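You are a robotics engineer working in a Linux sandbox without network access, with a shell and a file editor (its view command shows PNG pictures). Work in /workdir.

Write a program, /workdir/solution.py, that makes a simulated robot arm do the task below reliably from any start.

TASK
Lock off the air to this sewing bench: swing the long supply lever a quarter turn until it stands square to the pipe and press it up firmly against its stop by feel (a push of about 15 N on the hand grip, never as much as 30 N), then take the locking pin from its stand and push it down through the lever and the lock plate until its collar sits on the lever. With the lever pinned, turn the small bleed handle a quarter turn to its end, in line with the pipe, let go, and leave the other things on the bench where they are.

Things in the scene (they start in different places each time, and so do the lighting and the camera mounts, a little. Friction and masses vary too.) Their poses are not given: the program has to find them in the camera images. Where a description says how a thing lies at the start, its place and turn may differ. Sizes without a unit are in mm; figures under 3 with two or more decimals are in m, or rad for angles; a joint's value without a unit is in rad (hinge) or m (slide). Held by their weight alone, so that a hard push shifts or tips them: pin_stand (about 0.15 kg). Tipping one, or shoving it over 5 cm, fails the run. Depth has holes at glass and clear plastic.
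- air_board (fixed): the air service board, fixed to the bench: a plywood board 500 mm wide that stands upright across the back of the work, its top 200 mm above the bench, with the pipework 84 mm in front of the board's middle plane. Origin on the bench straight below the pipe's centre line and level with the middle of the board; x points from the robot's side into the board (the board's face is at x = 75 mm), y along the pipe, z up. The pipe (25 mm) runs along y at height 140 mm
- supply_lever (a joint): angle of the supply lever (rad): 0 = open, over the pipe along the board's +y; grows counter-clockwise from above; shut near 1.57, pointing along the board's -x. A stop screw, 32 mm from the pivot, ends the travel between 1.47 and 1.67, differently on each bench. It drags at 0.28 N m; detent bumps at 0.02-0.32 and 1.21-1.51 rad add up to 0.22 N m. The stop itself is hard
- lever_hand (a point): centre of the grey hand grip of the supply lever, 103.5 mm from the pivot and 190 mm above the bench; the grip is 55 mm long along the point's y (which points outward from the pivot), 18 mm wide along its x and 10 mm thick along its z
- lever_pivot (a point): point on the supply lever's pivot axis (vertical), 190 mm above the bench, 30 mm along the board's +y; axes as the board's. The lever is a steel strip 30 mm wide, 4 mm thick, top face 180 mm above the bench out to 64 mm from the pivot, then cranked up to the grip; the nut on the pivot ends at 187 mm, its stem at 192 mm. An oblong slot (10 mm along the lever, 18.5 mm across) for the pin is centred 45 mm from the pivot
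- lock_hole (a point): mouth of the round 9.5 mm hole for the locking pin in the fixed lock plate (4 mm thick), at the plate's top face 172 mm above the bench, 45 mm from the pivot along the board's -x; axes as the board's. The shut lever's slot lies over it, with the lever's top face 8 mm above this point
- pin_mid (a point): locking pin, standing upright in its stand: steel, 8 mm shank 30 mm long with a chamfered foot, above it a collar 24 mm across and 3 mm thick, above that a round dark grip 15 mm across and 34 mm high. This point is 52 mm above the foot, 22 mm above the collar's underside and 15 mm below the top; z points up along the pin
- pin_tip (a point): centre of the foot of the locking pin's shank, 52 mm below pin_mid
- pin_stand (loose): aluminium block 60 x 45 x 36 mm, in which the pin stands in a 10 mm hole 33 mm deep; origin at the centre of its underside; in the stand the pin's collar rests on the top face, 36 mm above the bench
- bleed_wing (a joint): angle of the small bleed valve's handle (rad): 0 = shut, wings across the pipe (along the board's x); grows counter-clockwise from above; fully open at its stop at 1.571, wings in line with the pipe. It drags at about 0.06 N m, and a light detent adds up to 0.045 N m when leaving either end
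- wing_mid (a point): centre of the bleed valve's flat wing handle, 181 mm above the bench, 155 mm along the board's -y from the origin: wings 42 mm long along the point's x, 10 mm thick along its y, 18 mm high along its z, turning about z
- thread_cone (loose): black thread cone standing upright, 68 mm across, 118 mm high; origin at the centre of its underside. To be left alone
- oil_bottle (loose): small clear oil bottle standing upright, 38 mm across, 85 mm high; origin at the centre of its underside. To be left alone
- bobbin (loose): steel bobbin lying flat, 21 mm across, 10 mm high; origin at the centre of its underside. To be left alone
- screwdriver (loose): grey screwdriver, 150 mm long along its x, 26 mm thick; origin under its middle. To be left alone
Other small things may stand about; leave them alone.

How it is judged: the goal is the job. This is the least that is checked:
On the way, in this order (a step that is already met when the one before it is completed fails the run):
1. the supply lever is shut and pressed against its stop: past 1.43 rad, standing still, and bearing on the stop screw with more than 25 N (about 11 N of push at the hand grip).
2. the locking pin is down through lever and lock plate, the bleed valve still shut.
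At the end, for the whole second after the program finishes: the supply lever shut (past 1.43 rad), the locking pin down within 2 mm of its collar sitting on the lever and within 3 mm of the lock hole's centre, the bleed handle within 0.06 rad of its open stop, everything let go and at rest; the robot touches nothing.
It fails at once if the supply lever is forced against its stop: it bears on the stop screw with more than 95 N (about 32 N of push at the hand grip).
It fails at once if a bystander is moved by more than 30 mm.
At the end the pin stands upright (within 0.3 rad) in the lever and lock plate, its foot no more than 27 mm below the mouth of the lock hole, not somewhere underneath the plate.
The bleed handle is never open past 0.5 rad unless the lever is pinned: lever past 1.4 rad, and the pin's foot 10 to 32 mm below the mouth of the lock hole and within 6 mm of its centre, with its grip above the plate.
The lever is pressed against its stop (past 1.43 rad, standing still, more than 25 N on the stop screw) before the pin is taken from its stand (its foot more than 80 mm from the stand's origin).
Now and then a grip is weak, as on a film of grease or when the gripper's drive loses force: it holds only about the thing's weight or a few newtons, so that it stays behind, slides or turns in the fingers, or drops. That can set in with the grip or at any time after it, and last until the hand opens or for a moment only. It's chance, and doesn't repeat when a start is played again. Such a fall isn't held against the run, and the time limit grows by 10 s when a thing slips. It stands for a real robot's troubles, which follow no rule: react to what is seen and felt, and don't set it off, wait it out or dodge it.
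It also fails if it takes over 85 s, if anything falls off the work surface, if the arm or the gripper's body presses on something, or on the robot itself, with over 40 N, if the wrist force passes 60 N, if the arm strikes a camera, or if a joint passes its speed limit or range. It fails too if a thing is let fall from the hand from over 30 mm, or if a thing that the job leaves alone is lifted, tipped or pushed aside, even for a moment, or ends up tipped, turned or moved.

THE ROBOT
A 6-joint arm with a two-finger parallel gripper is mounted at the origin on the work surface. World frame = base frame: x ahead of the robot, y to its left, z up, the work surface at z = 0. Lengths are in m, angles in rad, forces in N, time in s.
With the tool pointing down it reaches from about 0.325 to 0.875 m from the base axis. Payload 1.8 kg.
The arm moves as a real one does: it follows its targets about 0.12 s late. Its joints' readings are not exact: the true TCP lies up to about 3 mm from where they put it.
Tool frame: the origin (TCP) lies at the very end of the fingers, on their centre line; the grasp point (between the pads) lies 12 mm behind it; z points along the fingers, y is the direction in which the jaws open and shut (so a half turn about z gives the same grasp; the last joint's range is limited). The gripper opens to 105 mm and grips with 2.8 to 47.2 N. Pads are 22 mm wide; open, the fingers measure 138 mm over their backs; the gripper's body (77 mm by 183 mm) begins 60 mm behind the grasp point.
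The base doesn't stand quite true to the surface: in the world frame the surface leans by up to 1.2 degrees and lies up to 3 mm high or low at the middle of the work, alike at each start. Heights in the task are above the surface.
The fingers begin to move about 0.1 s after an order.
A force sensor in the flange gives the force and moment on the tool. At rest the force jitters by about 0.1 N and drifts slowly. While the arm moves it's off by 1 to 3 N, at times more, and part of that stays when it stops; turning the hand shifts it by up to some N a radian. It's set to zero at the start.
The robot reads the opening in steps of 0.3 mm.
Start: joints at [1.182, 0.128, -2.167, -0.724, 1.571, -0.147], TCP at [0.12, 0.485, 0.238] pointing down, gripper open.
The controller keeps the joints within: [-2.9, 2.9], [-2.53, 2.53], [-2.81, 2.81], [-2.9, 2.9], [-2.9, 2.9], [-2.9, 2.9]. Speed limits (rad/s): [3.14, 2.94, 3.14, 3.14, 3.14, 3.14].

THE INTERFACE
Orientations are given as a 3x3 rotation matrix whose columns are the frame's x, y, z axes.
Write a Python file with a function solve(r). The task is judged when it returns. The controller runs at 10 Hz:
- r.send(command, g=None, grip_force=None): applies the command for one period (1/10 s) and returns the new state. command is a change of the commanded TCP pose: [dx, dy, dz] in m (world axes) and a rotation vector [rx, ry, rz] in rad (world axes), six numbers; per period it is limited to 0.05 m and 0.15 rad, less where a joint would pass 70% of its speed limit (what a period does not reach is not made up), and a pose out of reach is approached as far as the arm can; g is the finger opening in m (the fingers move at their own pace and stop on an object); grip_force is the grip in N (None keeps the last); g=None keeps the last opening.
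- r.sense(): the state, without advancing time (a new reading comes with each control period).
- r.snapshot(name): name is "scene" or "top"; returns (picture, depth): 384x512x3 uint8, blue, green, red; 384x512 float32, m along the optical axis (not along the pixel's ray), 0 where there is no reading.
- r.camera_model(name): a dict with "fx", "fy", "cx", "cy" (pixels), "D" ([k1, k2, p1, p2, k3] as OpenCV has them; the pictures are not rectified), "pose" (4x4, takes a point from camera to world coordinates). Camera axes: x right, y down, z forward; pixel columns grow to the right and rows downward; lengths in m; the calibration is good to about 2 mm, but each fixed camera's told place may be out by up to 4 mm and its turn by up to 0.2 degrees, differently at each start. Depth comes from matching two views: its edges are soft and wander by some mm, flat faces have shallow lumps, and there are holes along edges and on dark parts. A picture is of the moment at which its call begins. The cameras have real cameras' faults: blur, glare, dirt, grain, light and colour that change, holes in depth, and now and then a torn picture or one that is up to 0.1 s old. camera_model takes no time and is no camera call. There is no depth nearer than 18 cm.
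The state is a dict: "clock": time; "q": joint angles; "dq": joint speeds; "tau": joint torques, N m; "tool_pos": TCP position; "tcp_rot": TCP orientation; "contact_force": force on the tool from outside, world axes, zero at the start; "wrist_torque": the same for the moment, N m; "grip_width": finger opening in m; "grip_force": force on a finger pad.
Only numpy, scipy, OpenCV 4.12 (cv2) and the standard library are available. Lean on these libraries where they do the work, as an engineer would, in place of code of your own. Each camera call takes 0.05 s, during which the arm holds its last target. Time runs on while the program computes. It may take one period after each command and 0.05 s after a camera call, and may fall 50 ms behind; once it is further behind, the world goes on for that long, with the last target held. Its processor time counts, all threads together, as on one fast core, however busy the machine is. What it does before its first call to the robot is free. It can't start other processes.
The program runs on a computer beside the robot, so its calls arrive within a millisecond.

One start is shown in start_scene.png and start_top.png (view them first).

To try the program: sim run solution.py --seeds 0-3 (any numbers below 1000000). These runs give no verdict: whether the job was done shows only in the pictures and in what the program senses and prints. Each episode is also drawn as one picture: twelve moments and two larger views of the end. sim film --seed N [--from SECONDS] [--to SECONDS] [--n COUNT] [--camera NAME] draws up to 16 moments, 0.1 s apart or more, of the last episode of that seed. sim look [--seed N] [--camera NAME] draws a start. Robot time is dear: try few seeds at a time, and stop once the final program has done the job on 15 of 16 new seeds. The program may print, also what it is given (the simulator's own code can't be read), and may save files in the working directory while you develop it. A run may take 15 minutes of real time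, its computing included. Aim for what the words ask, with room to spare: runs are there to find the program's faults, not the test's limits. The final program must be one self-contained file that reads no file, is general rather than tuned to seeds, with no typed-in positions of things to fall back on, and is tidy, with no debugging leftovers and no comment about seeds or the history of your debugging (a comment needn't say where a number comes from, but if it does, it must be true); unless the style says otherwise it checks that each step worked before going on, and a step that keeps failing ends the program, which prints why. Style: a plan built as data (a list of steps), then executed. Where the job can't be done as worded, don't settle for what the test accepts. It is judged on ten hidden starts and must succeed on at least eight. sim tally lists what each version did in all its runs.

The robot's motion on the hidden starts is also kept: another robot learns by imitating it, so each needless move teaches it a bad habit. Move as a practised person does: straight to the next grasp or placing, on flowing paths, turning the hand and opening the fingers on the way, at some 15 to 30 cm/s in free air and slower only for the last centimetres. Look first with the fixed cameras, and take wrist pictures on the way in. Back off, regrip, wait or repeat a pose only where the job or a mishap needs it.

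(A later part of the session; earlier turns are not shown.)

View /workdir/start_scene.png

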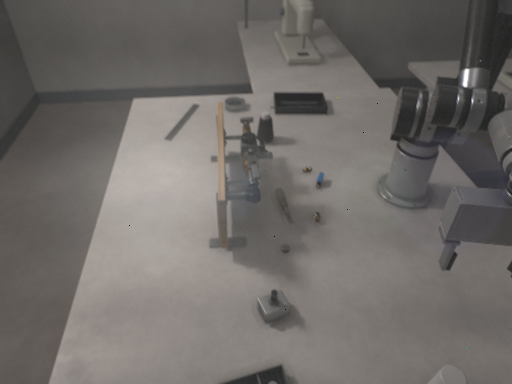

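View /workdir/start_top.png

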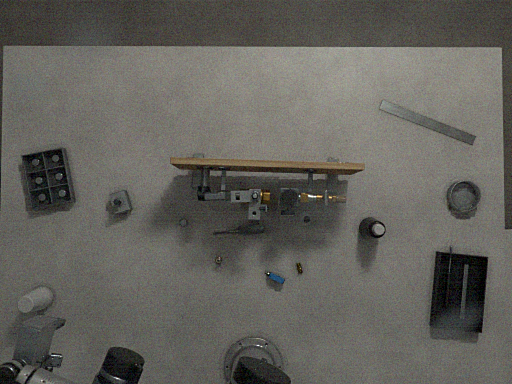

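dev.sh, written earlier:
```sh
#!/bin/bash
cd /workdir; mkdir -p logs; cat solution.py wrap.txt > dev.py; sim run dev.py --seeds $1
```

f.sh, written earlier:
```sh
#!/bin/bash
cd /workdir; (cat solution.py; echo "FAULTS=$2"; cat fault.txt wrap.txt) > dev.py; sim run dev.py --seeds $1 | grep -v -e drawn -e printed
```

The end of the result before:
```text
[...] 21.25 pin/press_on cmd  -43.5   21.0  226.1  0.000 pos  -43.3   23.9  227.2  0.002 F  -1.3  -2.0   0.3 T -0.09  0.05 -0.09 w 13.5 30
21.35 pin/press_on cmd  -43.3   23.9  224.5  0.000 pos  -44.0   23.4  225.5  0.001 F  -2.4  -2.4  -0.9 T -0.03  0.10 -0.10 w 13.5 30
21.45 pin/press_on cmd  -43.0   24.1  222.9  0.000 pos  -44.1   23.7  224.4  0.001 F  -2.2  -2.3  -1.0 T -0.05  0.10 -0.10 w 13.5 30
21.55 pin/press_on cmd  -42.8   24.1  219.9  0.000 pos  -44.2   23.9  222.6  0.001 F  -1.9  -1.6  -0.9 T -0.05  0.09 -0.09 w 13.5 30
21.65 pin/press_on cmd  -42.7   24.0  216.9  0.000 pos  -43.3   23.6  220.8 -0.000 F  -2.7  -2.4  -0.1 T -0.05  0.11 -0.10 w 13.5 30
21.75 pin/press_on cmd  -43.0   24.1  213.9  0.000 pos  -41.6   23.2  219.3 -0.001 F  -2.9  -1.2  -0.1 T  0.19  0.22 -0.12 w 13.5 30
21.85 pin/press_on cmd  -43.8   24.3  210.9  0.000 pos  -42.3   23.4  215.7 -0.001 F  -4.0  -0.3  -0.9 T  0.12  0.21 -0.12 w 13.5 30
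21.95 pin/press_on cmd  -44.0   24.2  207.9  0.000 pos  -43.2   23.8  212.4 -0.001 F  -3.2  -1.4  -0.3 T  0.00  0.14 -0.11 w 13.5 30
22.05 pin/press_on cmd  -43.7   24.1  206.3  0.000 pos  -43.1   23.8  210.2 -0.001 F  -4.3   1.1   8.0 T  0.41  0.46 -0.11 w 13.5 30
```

```bash
cd /workdir && cat -n solution.py
```

```bash
cd /workdir && cat dev.sh f.sh fault.txt edlib.py show.py wrap.txt; sim tally | tail -40
```

```text
     1	"""Lock off the air supply: shut the lever, pin it, open the bleed valve.
     2	
     3	The two fixed cameras give the board and the pin. Their error across the jaws is removed by
     4	touching the lever at its stop; their error along the pads is the same at the stand and at the
     5	lock hole, and cancels because the hand keeps its heading between the two.
     6	
     7	A hand pose is [x, y, z, yaw] of the fingertips in the board's frame; at yaw 0 the jaws close along y.
     8	"""
     9	from collections import Counter, deque, namedtuple
    10	
    11	import cv2
    12	import numpy as np
    13	from scipy import ndimage, optimize
    14	from scipy.spatial.transform import Rotation
    15	
    16	cv2.setNumThreads(1)
    17	MM = 1e-3
    18	DT = 0.1
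    19	
    20	# The board and its valves, in the board's frame.
    21	BOARD_X, BOARD_HALF, BOARD_TOP = (75 * MM, 93 * MM), 250 * MM, 200 * MM
    22	PIVOT = np.array([0, 30]) * MM
    23	HOLE = np.array([-45, 30]) * MM
    24	WING = np.array([0, -155]) * MM
    25	LEVER_R, LEVER_GRIP_WIDTH, LEVER_GRIP_Z, LEVER_TOP = 103.5 * MM, 18 * MM, 190 * MM, 180 * MM
    26	STOP_RANGE = (1.47, 1.67)
    27	SLOT_R, SLOT_PLAY = 45 * MM, 5.25 * MM
    28	WING_THICKNESS = 10 * MM
    29	
    30	# The pin; heights are from the underside of its collar.
    31	STAND_TOP = 36 * MM
    32	SHANK, COLLAR_TOP, PIN_TOP = 30 * MM, 3 * MM, 37 * MM
    33	COLLAR_R, GRIP_R = 12 * MM, 7.5 * MM
    34	
    35	# The hand: its fingers and its body as boxes (middle along x, half sizes, height above the fingertips).
    36	PAD_WIDTH = 22 * MM
    37	HAND_BOXES = np.array([[0, 12, 40, 0], [-16, 39, 92, 72]]) * MM
    38	
    39	# Heights of the fingertips: above the bench, and on the pin.
    40	LEVER_TIPS, WING_TIPS, PASS_TIPS = 179 * MM, 177 * MM, 235 * MM
    41	PIN_TIPS = 9 * MM
    42	
    43	# Openings of the jaws.
    44	LEVER_OPENING, LEVER_CAGE, PIN_OPENING, PIN_RELEASE, WING_OPENING = np.array([54, 21, 46, 21, 32]) * MM
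    45	
    46	SPEED, ACCELERATION, TURN_RATE = 0.28, 0.7, 1.4
    47	PUSH, LEVER_DRAG = 15.5, 3.0
    48	# The jaws yield at twice their grip force, so LEVER_GRIP also caps the push on the lever.
    49	LEVER_GRIP, PIN_GRIP, WING_GRIP = 11, 30, 8
    50	
    51	# Measured in this cell: how far hand and lever give under the push, and how much further along x the
    52	# arm finds the pin than the top camera puts it (an offset, and a share of its y from the lock hole).
    53	PUSH_GIVE = 1.0 * MM
    54	PIN_OFFSET, PIN_TWIST = 0.9 * MM, -0.0047
    55	
    56	
    57	class Failure(Exception):
    58	    """A step did not work; the message says why."""
    59	
    60	
    61	class Bump(Failure):
    62	    """The hand met something where the way should have been free."""
    63	
    64	
    65	# ---------------------------------------------------------------- geometry
    66	
    67	def turn_z(angle):
    68	    c, s = np.cos(angle), np.sin(angle)
    69	    return np.array([[c, -s, 0], [s, c, 0], [0, 0, 1.0]])
    70	
    71	
    72	def smoothstep(t):
    73	    t = np.clip(t, 0, 1)
    74	    return t * t * (3 - 2 * t)
    75	
    76	
    77	def dead_band(x, width):
    78	    return np.sign(x) * np.maximum(np.abs(x) - width, 0)
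    79	
    80	
    81	def lever_axes(angle):
    82	    """Unit vectors along the lever and in the direction in which it shuts."""
    83	    c, s = np.cos(angle), np.sin(angle)
    84	    return np.array([-s, c]), np.array([-c, -s])
    85	
    86	
    87	class Frame:
    88	    """A rigid frame in the world."""
    89	
    90	    def __init__(self, rot, origin):
    91	        self.rot, self.origin = rot, np.asarray(origin, float)
    92	
    93	    def out(self, p):
    94	        return np.asarray(p) @ self.rot.T + self.origin
    95	
    96	    def into(self, p):
    97	        return (np.asarray(p) - self.origin) @ self.rot
    98	
    99	    def child(self, x, y, yaw):
   100	        return Frame(self.rot @ turn_z(yaw), self.out([x, y, 0]))
   101	
   102	
   103	# ---------------------------------------------------------------- seeing
   104	
   105	def median3(frames):
   106	    a, b, c = frames
   107	    return np.maximum(np.minimum(a, b), np.minimum(np.maximum(a, b), c))
   108	
   109	
   110	def sample(image, uv):
   111	    uv = uv.astype(np.float32)
   112	    return cv2.remap(image, uv[..., 0], uv[..., 1], cv2.INTER_LINEAR, borderMode=cv2.BORDER_REPLICATE)
   113	
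   114	
   115	class View:
   116	    """Three frames of one camera, merged so that grain and torn pictures drop out."""
   117	
   118	    def __init__(self, r, name):
   119	        model, frames = r.camera_model(name), [r.snapshot(name) for _ in range(3)]
   120	        self.k = np.array([[model["fx"], 0, model["cx"]], [0, model["fy"], model["cy"]], [0, 0, 1]])
   121	        self.eye = Frame(model["pose"][:3, :3], model["pose"][:3, 3])
   122	        self.image = median3([f[0] for f in frames]).astype(np.float32)
   123	        self.grey = cv2.cvtColor(self.image, cv2.COLOR_BGR2GRAY)
   124	        depth = median3([f[1] for f in frames])
   125	        self.valid = depth > 0
   126	        self.points = cv2.transform(self.rays(*np.indices(depth.shape, np.float32)[::-1]) * depth[..., None],
   127	                                    model["pose"][:3])
   128	        self.plane = self.fit_plane()
   129	        a, b, c = self.plane
   130	        x, y, z = cv2.split(self.points)
   131	        self.height = np.where(self.valid, z - a * (x - 0.5) - b * y - c, np.nan).astype(np.float32)
   132	
   133	    def rays(self, u, v):
   134	        (fx, _, cx), (_, fy, cy) = self.k[:2].tolist()
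   135	        return np.stack([(u - cx) / fx, (v - cy) / fy, np.ones_like(u)], -1)
   136	
   137	    def pixel(self, frame, p):
   138	        q = self.eye.into(frame.out(p)) @ self.k.T
   139	        return q[..., :2] / q[..., 2:]
   140	
   141	    def place(self, frame, u, v, z):
   142	        """Where the pixels' rays meet height z of the frame."""
   143	        eye, ray = frame.into(self.eye.origin), self.rays(u, v) @ self.eye.rot.T @ frame.rot
   144	        return (eye + ray * ((z - eye[2]) / ray[..., 2:]))[..., :2]
   145	
   146	    def fit_plane(self):
   147	        """The bench, z = a (x - 0.5) + b y + c, as this camera's depth shows it."""
   148	        p = self.points[::4, ::4][self.valid[::4, ::4]].astype(float)
   149	        p = p[(abs(p[:, 0] - 0.48) < 0.38) & (abs(p[:, 1]) < 0.55) & (abs(p[:, 2]) < 0.03)]
   150	        if len(p) < 300:
   151	            raise Failure("the bench is not seen")
   152	        terms = np.c_[p[:, 0] - 0.5, p[:, 1], np.ones(len(p))]
   153	        keep = np.ones(len(p), bool)
   154	        for _ in range(4):
   155	            plane = np.linalg.lstsq(terms[keep], p[keep, 2], rcond=None)[0]
   156	            miss = p[:, 2] - terms @ plane
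   157	            keep = abs(miss) < 2.5 * miss[keep].std()
   158	        return plane
   159	
   160	    def wood(self):
   161	        """How much redder than the grey bench each pixel is."""
   162	        blue, _, red = cv2.split(self.image)
   163	        flat = abs(self.height) < 0.008
   164	        return red - blue * np.median(red[flat] / np.maximum(blue[flat], 1))
   165	
   166	
   167	def find_bench(views):
   168	    a, b, c = np.mean([v.plane for v in views], axis=0)
   169	    rot = Rotation.align_vectors([[-a, -b, 1.0]], [[0, 0, 1.0]])[0].as_matrix()
   170	    # Depth gives the height less well than the base is known to stand, so it counts only in part.
   171	    return Frame(rot, [0, 0, 0.3 * c - 0.5 * a])
   172	
   173	
   174	def rough_board(view, bench):
   175	    """(x, y, yaw) of the board, from the largest patch of wood at the height of its top."""
   176	    warm = cv2.blur(view.wood(), (3, 3)) > 0.12 * cv2.blur(view.image[..., 2], (3, 3))
   177	    count, labels = cv2.connectedComponents(warm.astype(np.uint8))
   178	    high = abs(view.height - BOARD_TOP) < 0.03
   179	    votes = np.bincount(labels[high & warm], minlength=count)
   180	    if votes.max() < 100:
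   181	        raise Failure("the board is not seen")
   182	    v, u = np.nonzero(labels == votes.argmax())
   183	    p = view.place(bench, u, v, BOARD_TOP)
   184	    along = cv2.fitLine(p[high[v, u]].astype(np.float32), cv2.DIST_HUBER, 0, 0.001, 0.001)[:2, 0].astype(float)
   185	    along *= np.sign(along[1])
   186	    across = np.array([along[1], -along[0]])
   187	    ends, back = np.percentile(p @ along, [0.2, 99.8]), np.percentile(p @ across, 97)
   188	    if abs(np.ptp(ends) - 2 * BOARD_HALF) > 0.03:
   189	        raise Failure("the wood that is seen is not as wide as the board")
   190	    return np.array([*(along * ends.mean() + across * (back - BOARD_X[1])), np.arctan2(across[1], across[0])])
   191	
   192	
   193	def board_outline(view, board):
   194	    """Points on the upper edges of the board's silhouette, and their outward normals in the picture."""
   195	    box = np.array([[x, y, z] for x in BOARD_X for y in (-BOARD_HALF, BOARD_HALF) for z in (0.05, BOARD_TOP)])
   196	    uv = view.pixel(board, box)
   197	    hull = cv2.convexHull(uv.astype(np.float32), returnPoints=False)[:, 0]
   198	    points, normals = [], []
   199	    for i, j in zip(hull, np.roll(hull, -1)):
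   200	        edge = uv[j] - uv[i]
   201	        length = np.linalg.norm(edge)
   202	        if length < 4 or max(box[i, 2], box[j, 2]) < BOARD_TOP:
   203	            continue
   204	        normal = np.array([edge[1], -edge[0]]) / length
   205	        t = np.linspace(1.5 / length, 1 - 1.5 / length, int(min(length, 80)))[:, None]
   206	        points.append(box[i] + t * (box[j] - box[i]))
   207	        normals.append(np.tile(normal * np.sign(normal @ (uv[i] - uv.mean(0))), (len(t), 1)))
   208	    return np.vstack(points), np.vstack(normals)
   209	
   210	
   211	def fit_board(view, bench, pose):
   212	    """Refine (x, y, yaw) until the board's outline lies on the edges of the wood."""
   213	    wood = view.wood()
   214	    for reach in (6, 3, 2.5):
   215	        points, normals = board_outline(view, bench.child(*pose))
   216	        uv = view.pixel(bench.child(*pose), points)
   217	        steps = np.arange(-reach, reach + 0.01, 0.25)
   218	        profile = sample(wood, uv[:, None] + steps[:, None] * normals[:, None])
   219	        slope = -np.gradient(ndimage.gaussian_filter1d(profile, 2, axis=1, mode="nearest"), axis=1)
   220	        peak = slope.max(1)
   221	        near = abs(steps - steps[slope.argmax(1), None]) <= 1.75
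   222	        weight = np.maximum(slope - 0.3 * peak[:, None], 0) * near + 1e-9
   223	        edges = uv + normals * (weight @ steps / weight.sum(1))[:, None]
   224	        good = peak > 0.35 * np.median(peak)
   225	
   226	        def miss(p):
   227	            # p[3] is the amount by which blur shrinks the wood all round.
   228	            off = ((view.pixel(bench.child(*p[:3]), points) - edges) * normals).sum(1)
   229	            return np.r_[off[good] + p[3], 3 * p[3]]
   230	
   231	        fit = optimize.least_squares(miss, [*pose, 0], loss="soft_l1", f_scale=0.3,
   232	                                     x_scale=[MM, MM, 0.005, 0.3], max_nfev=15)
   233	        pose = fit.x[:3]
   234	    if np.median(abs(fit.fun)) > 0.6:
   235	        raise Failure("the board's outline does not fit the picture")
   236	    return pose
   237	
   238	
   239	def rough_stand(view, frame):
   240	    """Centre of the blob whose size and heights are most like those of the stand with its pin."""
   241	    height = cv2.medianBlur(np.nan_to_num(view.height, nan=STAND_TOP), 5)
   242	    _, labels, stats, _ = cv2.connectedComponentsWithStats((height > 0.5 * STAND_TOP).astype(np.uint8))
   243	    best, least = None, 25
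   244	    for i, (x, y, w, h, area) in enumerate(stats):
   245	        if not 120 < area < 900:
   246	            continue
   247	        box = np.s_[y:y + h, x:x + w]
   248	        mask = (labels[box] == i) & view.valid[box]
   249	        if mask.sum() < 0.7 * area:
   250	            continue
   251	        p = view.points[box][mask]
   252	        sides = 2 * np.sqrt(3 * np.linalg.eigvalsh(np.cov(p[:, :2].T)))
   253	        shape = np.r_[sides, np.percentile(height[box][mask], [50, 98])] / MM
   254	        cost = np.sum(((shape - [47, 62, 35, 54]) / [6, 8, 5, 8]) ** 2)
   255	        if cost < least and 0.25 < np.linalg.norm(p[:, :2].mean(0)) < 0.85:
   256	            best, least = frame.into(p.mean(0))[:2], cost
   257	    if best is None:
   258	        raise Failure("the pin's stand is not seen")
   259	    return best
   260	
   261	
   262	def fit_pin(view, frame, xy, seat, reach):
   263	    """Slide a drawing of the upright pin, its collar at height seat, up to reach pixels over the picture.
   264	
   265	    The shades of its parts are free, but the grip must be dark. Returns its (x, y) and the share
   266	    of the picture's contrast there that the drawing explains.
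   267	    """
   268	    fine, size = 4, 41
   269	    middle = view.pixel(frame, [*xy, seat + PIN_TOP / 2])
   270	    corner = np.round(middle) - size // 2
   271	    ring = np.exp(1j * np.linspace(0, 2 * np.pi, 24, endpoint=False))
   272	
   273	    def draw(radius, *levels):
   274	        rim = complex(*xy) + radius * ring
   275	        uv = view.pixel(frame, [[p.real, p.imag, seat + z] for p in rim for z in levels])
   276	        canvas = np.zeros((size * fine, size * fine), np.float32)
   277	        outline = np.round(((uv - corner + 0.5) * fine - 0.5) * 16).astype(np.int32)
   278	        return cv2.fillConvexPoly(canvas, cv2.convexHull(outline), 1.0, cv2.LINE_8, 4)
   279	
   280	    cap, grip = draw(GRIP_R, PIN_TOP), draw(GRIP_R, COLLAR_TOP, PIN_TOP)
   281	    collar = np.maximum(draw(COLLAR_R, 0, COLLAR_TOP), grip)
   282	    window = np.maximum(draw(COLLAR_R + 6 * MM, 0), draw(GRIP_R + 5 * MM, COLLAR_TOP, PIN_TOP))
   283	    v, u = 2 * np.array(np.nonzero(window[::2, ::2]))
   284	    layers = [cv2.GaussianBlur(m, (0, 0), 0.7 * fine)[v, u] for m in (cap, grip, collar)]
   285	    basis = np.stack(layers + [np.ones(len(u))], 1)
   286	    inverse = np.linalg.pinv(basis)
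   287	    spots = corner + (np.c_[u, v] + 0.5) / fine - 0.5
   288	    shift = np.zeros(2)
   289	    for span, step, contrast in ((reach, 0.5, 1), (0.5, 0.1, 0)):
   290	        grid = np.arange(-span, span + 1e-6, step)
   291	        shifts = shift + np.stack(np.meshgrid(grid, grid), -1).reshape(-1, 2)
   292	        seen = sample(view.grey, spots + shifts[:, None])
   293	        shades = seen @ inverse.T
   294	        share = 1 - (seen - shades @ basis.T).var(1) / (seen.var(1) + 1e-6)
   295	        share[shades[:, 1] + shades[:, 2] > 0] = 0
   296	        best = (share * seen.std(1) ** contrast).argmax()
   297	        shift = shifts[best]
   298	    return view.place(frame, *(middle + shift), seat + PIN_TOP / 2), share[best]
   299	
   300	
   301	def fit_lever(view, board, guess):
< truncated lines 302-635 >
   636	
   637	    def holds_pin(self):
   638	        return abs(self.arm.width - 2 * GRIP_R) < 2.5 * MM
   639	
   640	    def check_hold(self):
   641	        if self.arm.width < 2 * GRIP_R - 2.5 * MM:
   642	            raise Failure("the pin slipped from the fingers")
   643	        self.weakest = min(self.weakest, self.arm.state["grip_force"])
   644	
   645	    def aim(self):
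   646	        return HOLE + self.shift - self.in_hand
   647	
   648	    def depth(self):
   649	        """How far the pin's foot is below the top of the lever, if it has not slid in the fingers."""
   650	        return LEVER_TOP + SHANK + self.tips - self.arm.pose[2]
   651	
   652	    def carry_pin(self):
   653	        arm = self.arm
   654	        goal = np.r_[self.aim(), LEVER_TOP + SHANK + self.tips + 8 * MM]
   655	        lifted = np.r_[arm.target[:2], min(arm.target[2] + 0.08, goal[2] + 0.04)]
   656	        corners = self.bridge(goal + [0, 0, 0.04], lifted, SHANK + self.tips)
   657	        poses = timed(route(arm.target, [*corners[::-1], goal], self.pin_yaw), gentle=0.15)
   658	        descent = np.flatnonzero(poses[:, 2] > goal[2] + 18 * MM)[-1] + 1
   659	        try:
   660	            arm.follow(poses[:descent], watch=self.check_hold)
   661	            # After a lapse of the grip the pin may hang lower, so the rest of the way is then felt.
   662	            if self.weakest > 0.7 * PIN_GRIP or arm.state["grip_force"] < 0.9 * PIN_GRIP:
   663	                arm.follow(poses[descent:], watch=self.check_hold)
   664	        except Bump:
   665	            if np.linalg.norm(arm.pose[:2] - goal[:2]) > 12 * MM:
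   666	                raise
   667	            # The pin has slid down in the fingers and met the lever early.
   668	            self.tips -= min(self.depth(), 0)
   669	            self.hop_pin(goal[:2])
   670	
   671	    def press_on(self, xy, force):
   672	        """One period of going down at xy: freely, or leaning on the pin."""
   673	        if force[2] < 3:
   674	            step = (3 if 12 * MM < self.depth() < 22 * MM else 1.6) * MM
   675	        else:
   676	            step = np.clip(dead_band(13 - force[2], 6) * 0.15 * MM, -MM, MM)
   677	        self.arm.send([*xy, self.arm.target[2] - step, self.pin_yaw])
   678	        self.check_hold()
   679	
   680	    def lower_pin(self, aim):
   681	        """Go down at aim, giving way to whatever pushes the pin aside, until it goes no further."""
   682	        arm = self.arm
   683	        trim, give = np.zeros(2), np.zeros(2)
   684	        reached, stalled = -1.0, 0
   685	        while stalled < 9:
   686	            depth, force = self.depth(), arm.force() - self.free
   687	            if depth > SHANK - 4 * MM and force[2] > 6:
   688	                break
   689	            if arm.pose[2] < LEVER_TOP - 3 * MM:
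   690	                raise Failure("the pin's collar was not felt on the lever")
   691	            reached, stalled = (depth, 0) if depth > reached + 0.7 * MM else (reached, stalled + 1)
   692	            aside = np.linalg.norm(force[:2])
   693	            if force[2] > 3:
   694	                # The joints stick, so the target has to lead the hand by some millimetres.
   695	                if aside > 1.2 and np.linalg.norm(give) < 6 * MM:
   696	                    give += force[:2] / aside * MM
   697	            elif give.any():
   698	                aim, give, trim, stalled = arm.pose[:2] + 0.1 * give, 0 * give, 0 * trim, 0
   699	            elif aside > 2.5:
   700	                aim = aim + np.clip(dead_band(force[:2], 2) * 0.2 * MM, -0.7 * MM, 0.7 * MM)
   701	            else:
   702	                trim = 0.5 * trim + np.clip(0.4 * (aim - arm.pose[:2]), -0.7 * MM, 0.7 * MM)
   703	            self.press_on(aim + trim + give, force)
   704	        print("DBG lowered %.1f" % arm.state["clock"], (arm.pose[:2] - self.aim()) * 1e3, depth * 1e3, force)
   705	        if self.depth() < -2.5 * MM:
   706	            # Stopped early: the pin hangs lower in the fingers than it was taken.
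   707	            self.tips -= self.depth()
   708	
   709	    def slide_pin(self, ends):
   710	        """Slide the pin's foot along the slot to each of the ends (values of y); True when it drops."""
   711	        arm = self.arm
   712	        level, xy = self.depth(), arm.target[:2].copy()
   713	        for end in ends:
   714	            way = np.sign(end - arm.pose[1])
   715	            xy[1] = arm.pose[1] + way * 2 * MM
   716	            for _ in range(22):
   717	                force = arm.force() - self.free
   718	                if self.depth() > level + 1.2 * MM or force[2] < 2:
   719	                    print("DBG dropped")
   720	                    return True
   721	                if way * (arm.pose[1] - end) > 0 or -way * force[1] > 8:
   722	                    break
   723	                xy[1] += way * 0.7 * MM
   724	                self.press_on(xy, force)
   725	            print("DBG slid", (arm.pose[:2] - self.aim()) * 1e3, force)
   726	        return False
   727	
   728	    def hop_pin(self, spot):
   729	        """Lift the pin clear of the lever and move it over spot."""
   730	        arm = self.arm
   731	        here = arm.pose
   732	        z = here[2] + max(self.depth(), 0) + 11 * MM
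   733	        arm.send([*arm.target[:2], here[2] + 3 * MM, self.pin_yaw])
   734	        while arm.target[2] < z - 20 * MM:
   735	            arm.send([*here[:2], arm.target[2] + 5 * MM, self.pin_yaw])
   736	        for share in (0, 0, 0.4, 0.8, 1):
   737	            arm.send([*(here[:2] + share * (spot - here[:2])), min(z, arm.target[2] + 5 * MM), self.pin_yaw])
   738	        self.check_hold()
   739	
   740	    def insert_pin(self):
   741	        """Push the pin home; if it lands beside the slot, or in the slot beside the hole, feel for it."""
   742	        arm, aim = self.arm, self.aim()
   743	        if self.depth() < 0:
   744	            self.free = arm.force(2)
   745	        along = lever_axes(self.lever_angle)[0]
   746	        slot = aim + SLOT_R * along - (HOLE - PIVOT)
   747	        ends = np.clip(slot[1] + (SLOT_PLAY + 0.5 * MM) * np.array([-1, 1]), aim[1] - 4 * MM, aim[1] + 4 * MM)
   748	        spots = [(aim + slot) / 2 + along * d * MM for d in (3, -3, 6, -6, 0, 9, -9)]
   749	        spot = aim if self.depth() < 0 else arm.pose[:2]
   750	        for _ in range(12):
   751	            self.lower_pin(spot)
   752	            if self.depth() > SHANK - 6 * MM:
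   753	                return
   754	            in_slot = self.depth() > 5.5 * MM
   755	            if in_slot and self.slide_pin(sorted(ends, key=lambda y: abs(y - aim[1]))):
   756	                spot = arm.pose[:2]
   757	            elif in_slot and self.tips > COLLAR_TOP:
   758	                raise Failure("the pin stops short, or has slid in the fingers")
   759	            elif spots:
   760	                spot = spots.pop(0)
   761	                self.hop_pin(spot)
   762	            else:
   763	                break
   764	        raise Failure("the pin does not find the lock hole")
   765	
   766	    # ---- the bleed valve
   767	
   768	    def reach_wing(self):
   769	        arm = self.arm
   770	        # The stop screw stands close beside the fingers, so they open wider only on the way up.
   771	        arm.hold(2, max(arm.width, PIN_RELEASE))
   772	        goal = np.r_[WING + self.shift, WING_TIPS]
   773	        corners = [[*arm.target[:2], PASS_TIPS + 0.015], [*goal[:2], PASS_TIPS], goal]
   774	        poses = timed(route(arm.target, corners, self.wing_angle, radius=0.03))
   775	        arm.follow(poses[:4])
   776	        arm.follow(poses[4:], opening=WING_OPENING)
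   777	
   778	    def check_pin(self):
   779	        rise = pin_rise(View(self.r, "top"), self.top_board)
   780	        print("DBG rise", rise)
   781	        if rise is not None and rise < 2 * MM:
   782	            raise Failure("the pin is not seen in the lever")
   783	
   784	    def turn_wing(self):
   785	        """Turn the handle until its stop is felt, letting the hand drift onto the valve's axis."""
   786	        arm = self.arm
   787	        arm.hold()
   788	        free = arm.force(2)
   789	        if abs(arm.close(WING_GRIP) - WING_THICKNESS) > 6 * MM:
   790	            raise Failure("the fingers did not close on the bleed handle")
   791	        pose, twist = arm.target.copy(), arm.load()[3]
   792	        count = int(6 + 7 * (np.pi / 2 - pose[3]))
   793	        yaws = pose[3] + (1.58 - pose[3]) * smoothstep(np.arange(1, count) / count)
   794	        for yaw in np.r_[yaws, np.arange(1.585, 1.72, 0.02)]:
   795	            pose[:3] += np.clip(dead_band(arm.force() - free, 3) * np.array([0.08, 0.08, 0.04]) * MM, -MM, MM)
   796	            arm.send([*pose[:3], yaw])
   797	            # A handle that lags behind the hand prises the pads apart.
   798	            lag = np.arcsin(np.clip((arm.width - WING_THICKNESS) / PAD_WIDTH, 0, 1))
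   799	            self.wing_angle = np.clip(arm.pose[3] - lag, 0, np.pi / 2)
   800	            if arm.pose[3] < 1.55:
   801	                twist = arm.load()[3]
   802	            elif self.wing_angle > 1.55 and arm.load()[3] < twist - 0.06:
   803	                break
   804	        print("DBG wing", arm.pose * 1e3, arm.load()[3] - twist, arm.width)
   805	        if self.wing_angle < 1.54 or arm.width < WING_THICKNESS / 2:
   806	            raise Failure("the bleed handle did not follow the fingers")
   807	
   808	    def withdraw(self):
   809	        arm = self.arm
   810	        arm.hold(2, max(arm.width, WING_OPENING))
   811	        arm.follow(timed(route(arm.target, [[*arm.pose[:2], max(PASS_TIPS, arm.target[2] + 0.01)]], arm.target[3])))
   812	
   813	    # ---- remedies
   814	
   815	    def carry_on(self):
   816	        """Nothing needs putting right before the next try."""
   817	
   818	    def leave_lever(self):
   819	        self.arm.send(self.arm.pose, max(self.arm.width + 8 * MM, LEVER_OPENING))
   820	        self.arm.hold()
   821	        self.withdraw()
   822	
   823	    def keep_pin(self):
   824	        """With the pin still in the hand, the way can be tried again from here."""
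   825	        self.check_hold()
   826	        self.arm.hold(2)
   827	
   828	    def return_to_stand(self):
   829	        """A pin that was lost before it cleared its hole is still in the stand: go straight back down."""
   830	        arm = self.arm
   831	        goal = np.r_[self.pin + self.shift, STAND_TOP + PIN_TIPS]
   832	        if np.linalg.norm(arm.pose[:3] - goal) > 0.06:
   833	            raise Failure("the pin had left its stand")
   834	        arm.send(arm.pose, PIN_OPENING)
   835	        arm.hold(2)
   836	        arm.follow(timed(route(arm.target, [goal], self.pin_yaw)))
   837	        arm.hold()
   838	
   839	    def retake_pin(self):
   840	        """Slide the loosened fingers down onto the pin's collar and close them again."""
   841	        arm = self.arm
   842	        if np.linalg.norm(arm.pose[:2] - self.aim()) > 15 * MM or (self.holds_pin() and self.depth() < 4 * MM):
   843	            raise Failure("the pin is not in the lever's slot")
   844	        arm.send(arm.pose, 2 * GRIP_R + 3.5 * MM)
   845	        arm.hold(2)
   846	        while arm.force()[2] - self.free[2] < 4:
   847	            if arm.pose[2] < LEVER_TOP - 3 * MM:
   848	                raise Failure("the pin's collar is not felt")
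   849	            arm.send(arm.target - [0, 0, 2 * MM, 0])
   850	        arm.close(PIN_GRIP)
   851	        if not self.holds_pin():
   852	            raise Failure("the pin is not between the fingers")
   853	        self.tips = COLLAR_TOP
   854	
   855	    def look_for_pin(self):
   856	        """Move out of the top camera's way and find the pin in its stand again."""
   857	        arm = self.arm
   858	        if self.holds_pin():
   859	            raise Failure("it is still in the hand")
   860	        arm.send(arm.pose, max(arm.width, PIN_RELEASE))
   861	        aside = WING if self.pin[1] > 0 else PIVOT + [0, LEVER_R]
   862	        corners = [[*arm.target[:2], PASS_TIPS + 0.03], [*aside, PASS_TIPS + 0.03]]
   863	        arm.follow(timed(route(arm.target, corners, 0.0)))
   864	        self.find_pin(View(self.r, "top"))
   865	
   866	
   867	# ---------------------------------------------------------------- the plan
   868	
   869	# When a step fails, the first of its remedies that works is applied, and the plan resumes at the step it names.
   870	Step = namedtuple("Step", "name action remedies")
   871	Remedy = namedtuple("Remedy", "action resume")
   872	
   873	LEVER_AGAIN = Remedy(Job.leave_lever, Job.reach_lever)
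   874	PIN_AGAIN = Remedy(Job.look_for_pin, Job.reach_pin)
   875	PUSH_AGAIN = Remedy(Job.retake_pin, Job.insert_pin)
   876	WING_AGAIN = Remedy(Job.withdraw, Job.reach_wing)
   877	
   878	PLAN = [
   879	    Step("find the board and the pin", Job.look, [Remedy(Job.carry_on, Job.look)]),
   880	    Step("reach the supply lever", Job.reach_lever, [LEVER_AGAIN]),
   881	    Step("swing the lever", Job.swing_lever, [LEVER_AGAIN]),
   882	    Step("press the lever against its stop", Job.press_lever, [LEVER_AGAIN]),
   883	    Step("reach the pin", Job.reach_pin, [PIN_AGAIN]),
   884	    Step("see the lever shut", Job.gauge_lever, [LEVER_AGAIN]),
   885	    Step("grip the pin", Job.grip_pin, [PIN_AGAIN]),
   886	    Step("carry the pin to the lever", Job.carry_pin,
   887	         [Remedy(Job.keep_pin, Job.carry_pin), Remedy(Job.return_to_stand, Job.grip_pin), PUSH_AGAIN, PIN_AGAIN]),
   888	    Step("push the pin home", Job.insert_pin, [PUSH_AGAIN, PIN_AGAIN]),
   889	    Step("reach the bleed handle", Job.reach_wing, [WING_AGAIN]),
   890	    Step("see the pin in the lever", Job.check_pin, [PIN_AGAIN]),
   891	    Step("open the bleed valve", Job.turn_wing, [WING_AGAIN]),
   892	    Step("let go", Job.withdraw, []),
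   893	]
   894	TRIES = 3
   895	
   896	
   897	def attempt(job, action, what):
   898	    try:
   899	        action(job)
   900	    except Failure as why:
   901	        print(f"Could not {what}: {why}.")
   902	        return False
   903	    return True
   904	
   905	
   906	def solve(r):
   907	    job, failures, index = Job(r), Counter(), 0
   908	    while index < len(PLAN):
   909	        step = PLAN[index]
   910	        if attempt(job, step.action, step.name):
   911	            index += 1
   912	            continue
   913	        failures[step.name] += 1
   914	        for remedy in step.remedies if failures[step.name] < TRIES else []:
   915	            if attempt(job, remedy.action, remedy.action.__name__.replace("_", " ")):
   916	                index = [s.action for s in PLAN].index(remedy.resume)
   917	                break
   918	        else:
   919	            print(f"Stopped: could not {step.name}.")
   920	            return
   921	    print("The air is locked off and the bleed valve is open.")
```

```text
#!/bin/bash
cd /workdir; mkdir -p logs; cat solution.py wrap.txt > dev.py; sim run dev.py --seeds $1
#!/bin/bash
cd /workdir; (cat solution.py; echo "FAULTS=$2"; cat fault.txt wrap.txt) > dev.py; sim run dev.py --seeds $1 | grep -v -e drawn -e printed

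_send=Arm.send; _S={'n':0}
def _fsend(self,pose,opening=None,grip=None):
    import sys
    fr=sys._getframe(1);names=[]
    while fr: names.append(fr.f_code.co_name);fr=fr.f_back
    z=self.pose[2]
    for F in FAULTS:
        st=_S.get(F,0)
        if F=='stay' and 'carry_pin' in names and st<2:
            opening=.017 if z<.072 else 0; _S[F]=2 if z>=.072 else 1
        if F.startswith('slide') and 'carry_pin' in names and st<9 and _S.get('stay',2*('stay' not in FAULTS))>=2 and (_S.get('regrip') or 'stay' not in FAULTS):
            if st==0:
                p=self.target.copy();_send(self,p,.017);_send(self,p);h=float(F[5:])*MM
                for i in range(10):_send(self,p+[0,0,h*min(1,i/5),0])
                for i in range(3):_send(self,self.target,0)
                _S['z']=self.target[2];_S[F]=1
            pose=np.array(pose);pose[2]=max(pose[2],_S['z'])
        if F=='stay' and st==2 and 'grip_pin' in names:_S['regrip']=1
        if F=='drop' and 'insert_pin' in names and st<4: opening=.018 if st<3 else 0; _S[F]=st+1
        if F=='lever' and 'press_lever' in names and st<2:
            if opening==PIN_OPENING:_S[F]=2
            else: grip=2.8
        if F=='lever' and 'leave_lever' in names:_S[F]=2
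        if F=='wing' and 'turn_wing' in names and st<2 and self.pose[3]>.5: opening=.03;_S[F]=1
        if F=='wing' and 'withdraw' in names and st==1:_S[F]=2
    _send(self,pose,opening,grip)
Arm.send=_fsend
s=open('solution.py').read()
def rep(a,b):
    global s
    assert s.count(a)==1,(s.count(a),a)
    s=s.replace(a,b)
def between(a,b,new):
    global s
    i=s.index(a);j=s.index(b,i) if b else len(s);s=s[:i]+new+s[j:]
def save(): open('solution.py','w').write(s)
import pickle,sys,numpy as np
np.set_printoptions(precision=1,suppress=True,linewidth=220,floatmode='fixed')
d=pickle.load(open(f'logs/{sys.argv[1]}.pkl','rb'));R,o=d['info']['board']
f=lambda a,w=6,p=1:' '.join('%*.*f'%(w,p,x) for x in a)
for s in d['log']:
    if len(sys.argv)>2 and not any(k in s['step'] for k in sys.argv[2:]):continue
    p=(s['tool_pos']-o)@R;x=s['tcp_rot'][:,0]@R;t=s['target']
    print('%5.2f %-12s'%(s['clock'],s['step'][-12:]),'cmd',f(t[:3]*1e3),'%6.3f'%t[3],'pos',f(p*1e3),'%6.3f'%np.arctan2(x[1],x[0]),'F',f(s['contact_force']@R,5),'T',f(s['wrist_torque']@R,5,2),'w %.1f %.0f'%(s['grip_width']*1e3,s['grip_force']))

# ---- dev logging wrapper
import pickle as _pk, sys as _sys, os as _os, hashlib as _h
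_solve = solve
class _R:
    def __init__(s, r): s.r=r; s.log=[]; s.snaps=[]; s.job=None
    def send(s, c, g=None, f=None):
        st=s.r.send(c,g,f); fr=_sys._getframe(1); arm=fr.f_locals.get('self'); names=[]
        while fr and fr.f_code.co_name!='solve':
            if isinstance(fr.f_locals.get('self'),Job): names.append(fr.f_code.co_name); s.job=fr.f_locals['self']
            fr=fr.f_back
        s.log.append(dict(st,g=g,f=f,target=arm.target.copy(),step='/'.join(names[::-1]))); return st
    def sense(s): return s.r.sense()
    def camera_model(s,n): return s.r.camera_model(n)
    def snapshot(s,n):
        t=s.r.sense()['clock']; x=s.r.snapshot(n); s.snaps.append((t,n,x)); return x
def solve(r):
    np.set_printoptions(precision=2,suppress=True,linewidth=200)
    w=_R(r); cams={n:r.camera_model(n) for n in('top','scene')}
    try: _solve(w)
    finally:
        try:
            for n in ('top','scene'):
                for i in range(3): w.snapshot(n)
        except BaseException: pass
        name=_h.md5(cams['top']['pose'].tobytes()).hexdigest()[:4]
        j=w.job
        info={k:((v.rot,v.origin) if isinstance(v,Frame) else v) for k,v in (vars(j) if j else {}).items() if isinstance(v,(Frame,np.ndarray,float))}
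        _pk.dump(dict(log=w.log,snaps=w.snaps,cams=cams,info=info),open('logs/%s.pkl'%name,'wb')); print('LOG',name)
versions 1-2: 13 runs
version 3, dev.py: 1 runs, on seeds 0; peak wrist force 22 N, highest fall 0 mm, largest shift of a thing to be left alone 1 mm
version 4, dev.py: 6 runs, on seeds 1-6; peak wrist force 29 N, highest fall 0 mm, largest shift of a thing to be left alone 3 mm
version 5, dev.py: 8 runs, on seeds 3,5,8-13; peak wrist force 29 N, highest fall 0 mm, largest shift of a thing to be left alone 5 mm
version 6, dev.py: 1 runs, on seeds 10; peak wrist force 22 N, highest fall 0 mm, largest shift of a thing to be left alone 1 mm
version 7, dev.py: 5 runs, on seeds 3,9,12,14-15; peak wrist force 23 N, highest fall 0 mm, largest shift of a thing to be left alone 3 mm
version 8, dev.py: 2 runs, on seeds 1,10; peak wrist force 30 N, highest fall 0 mm, largest shift of a thing to be left alone 2 mm
version 9, dev.py: 8 runs, on seeds 100-107; peak wrist force 32 N, highest fall 11 mm, largest shift of a thing to be left alone 5 mm
version 10, dev.py: 1 runs, on seeds 107; peak wrist force 68 N, highest fall 0 mm, largest shift of a thing to be left alone 0 mm
version 11, dev.py: 1 runs, on seeds 104; peak wrist force 31 N, highest fall 10 mm, largest shift of a thing to be left alone 1 mm
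version 12, dev.py: 1 runs, on seeds 107; peak wrist force 68 N, highest fall 0 mm, largest shift of a thing to be left alone 0 mm
version 13, dev.py: 1 runs, on seeds 107; peak wrist force 45 N, highest fall 0 mm, largest shift of a thing to be left alone 4 mm
version 14, dev.py: 1 runs, on seeds 103; peak wrist force 20 N, highest fall 0 mm, largest shift of a thing to be left alone 3 mm
The program as it stands hasn't run.
```

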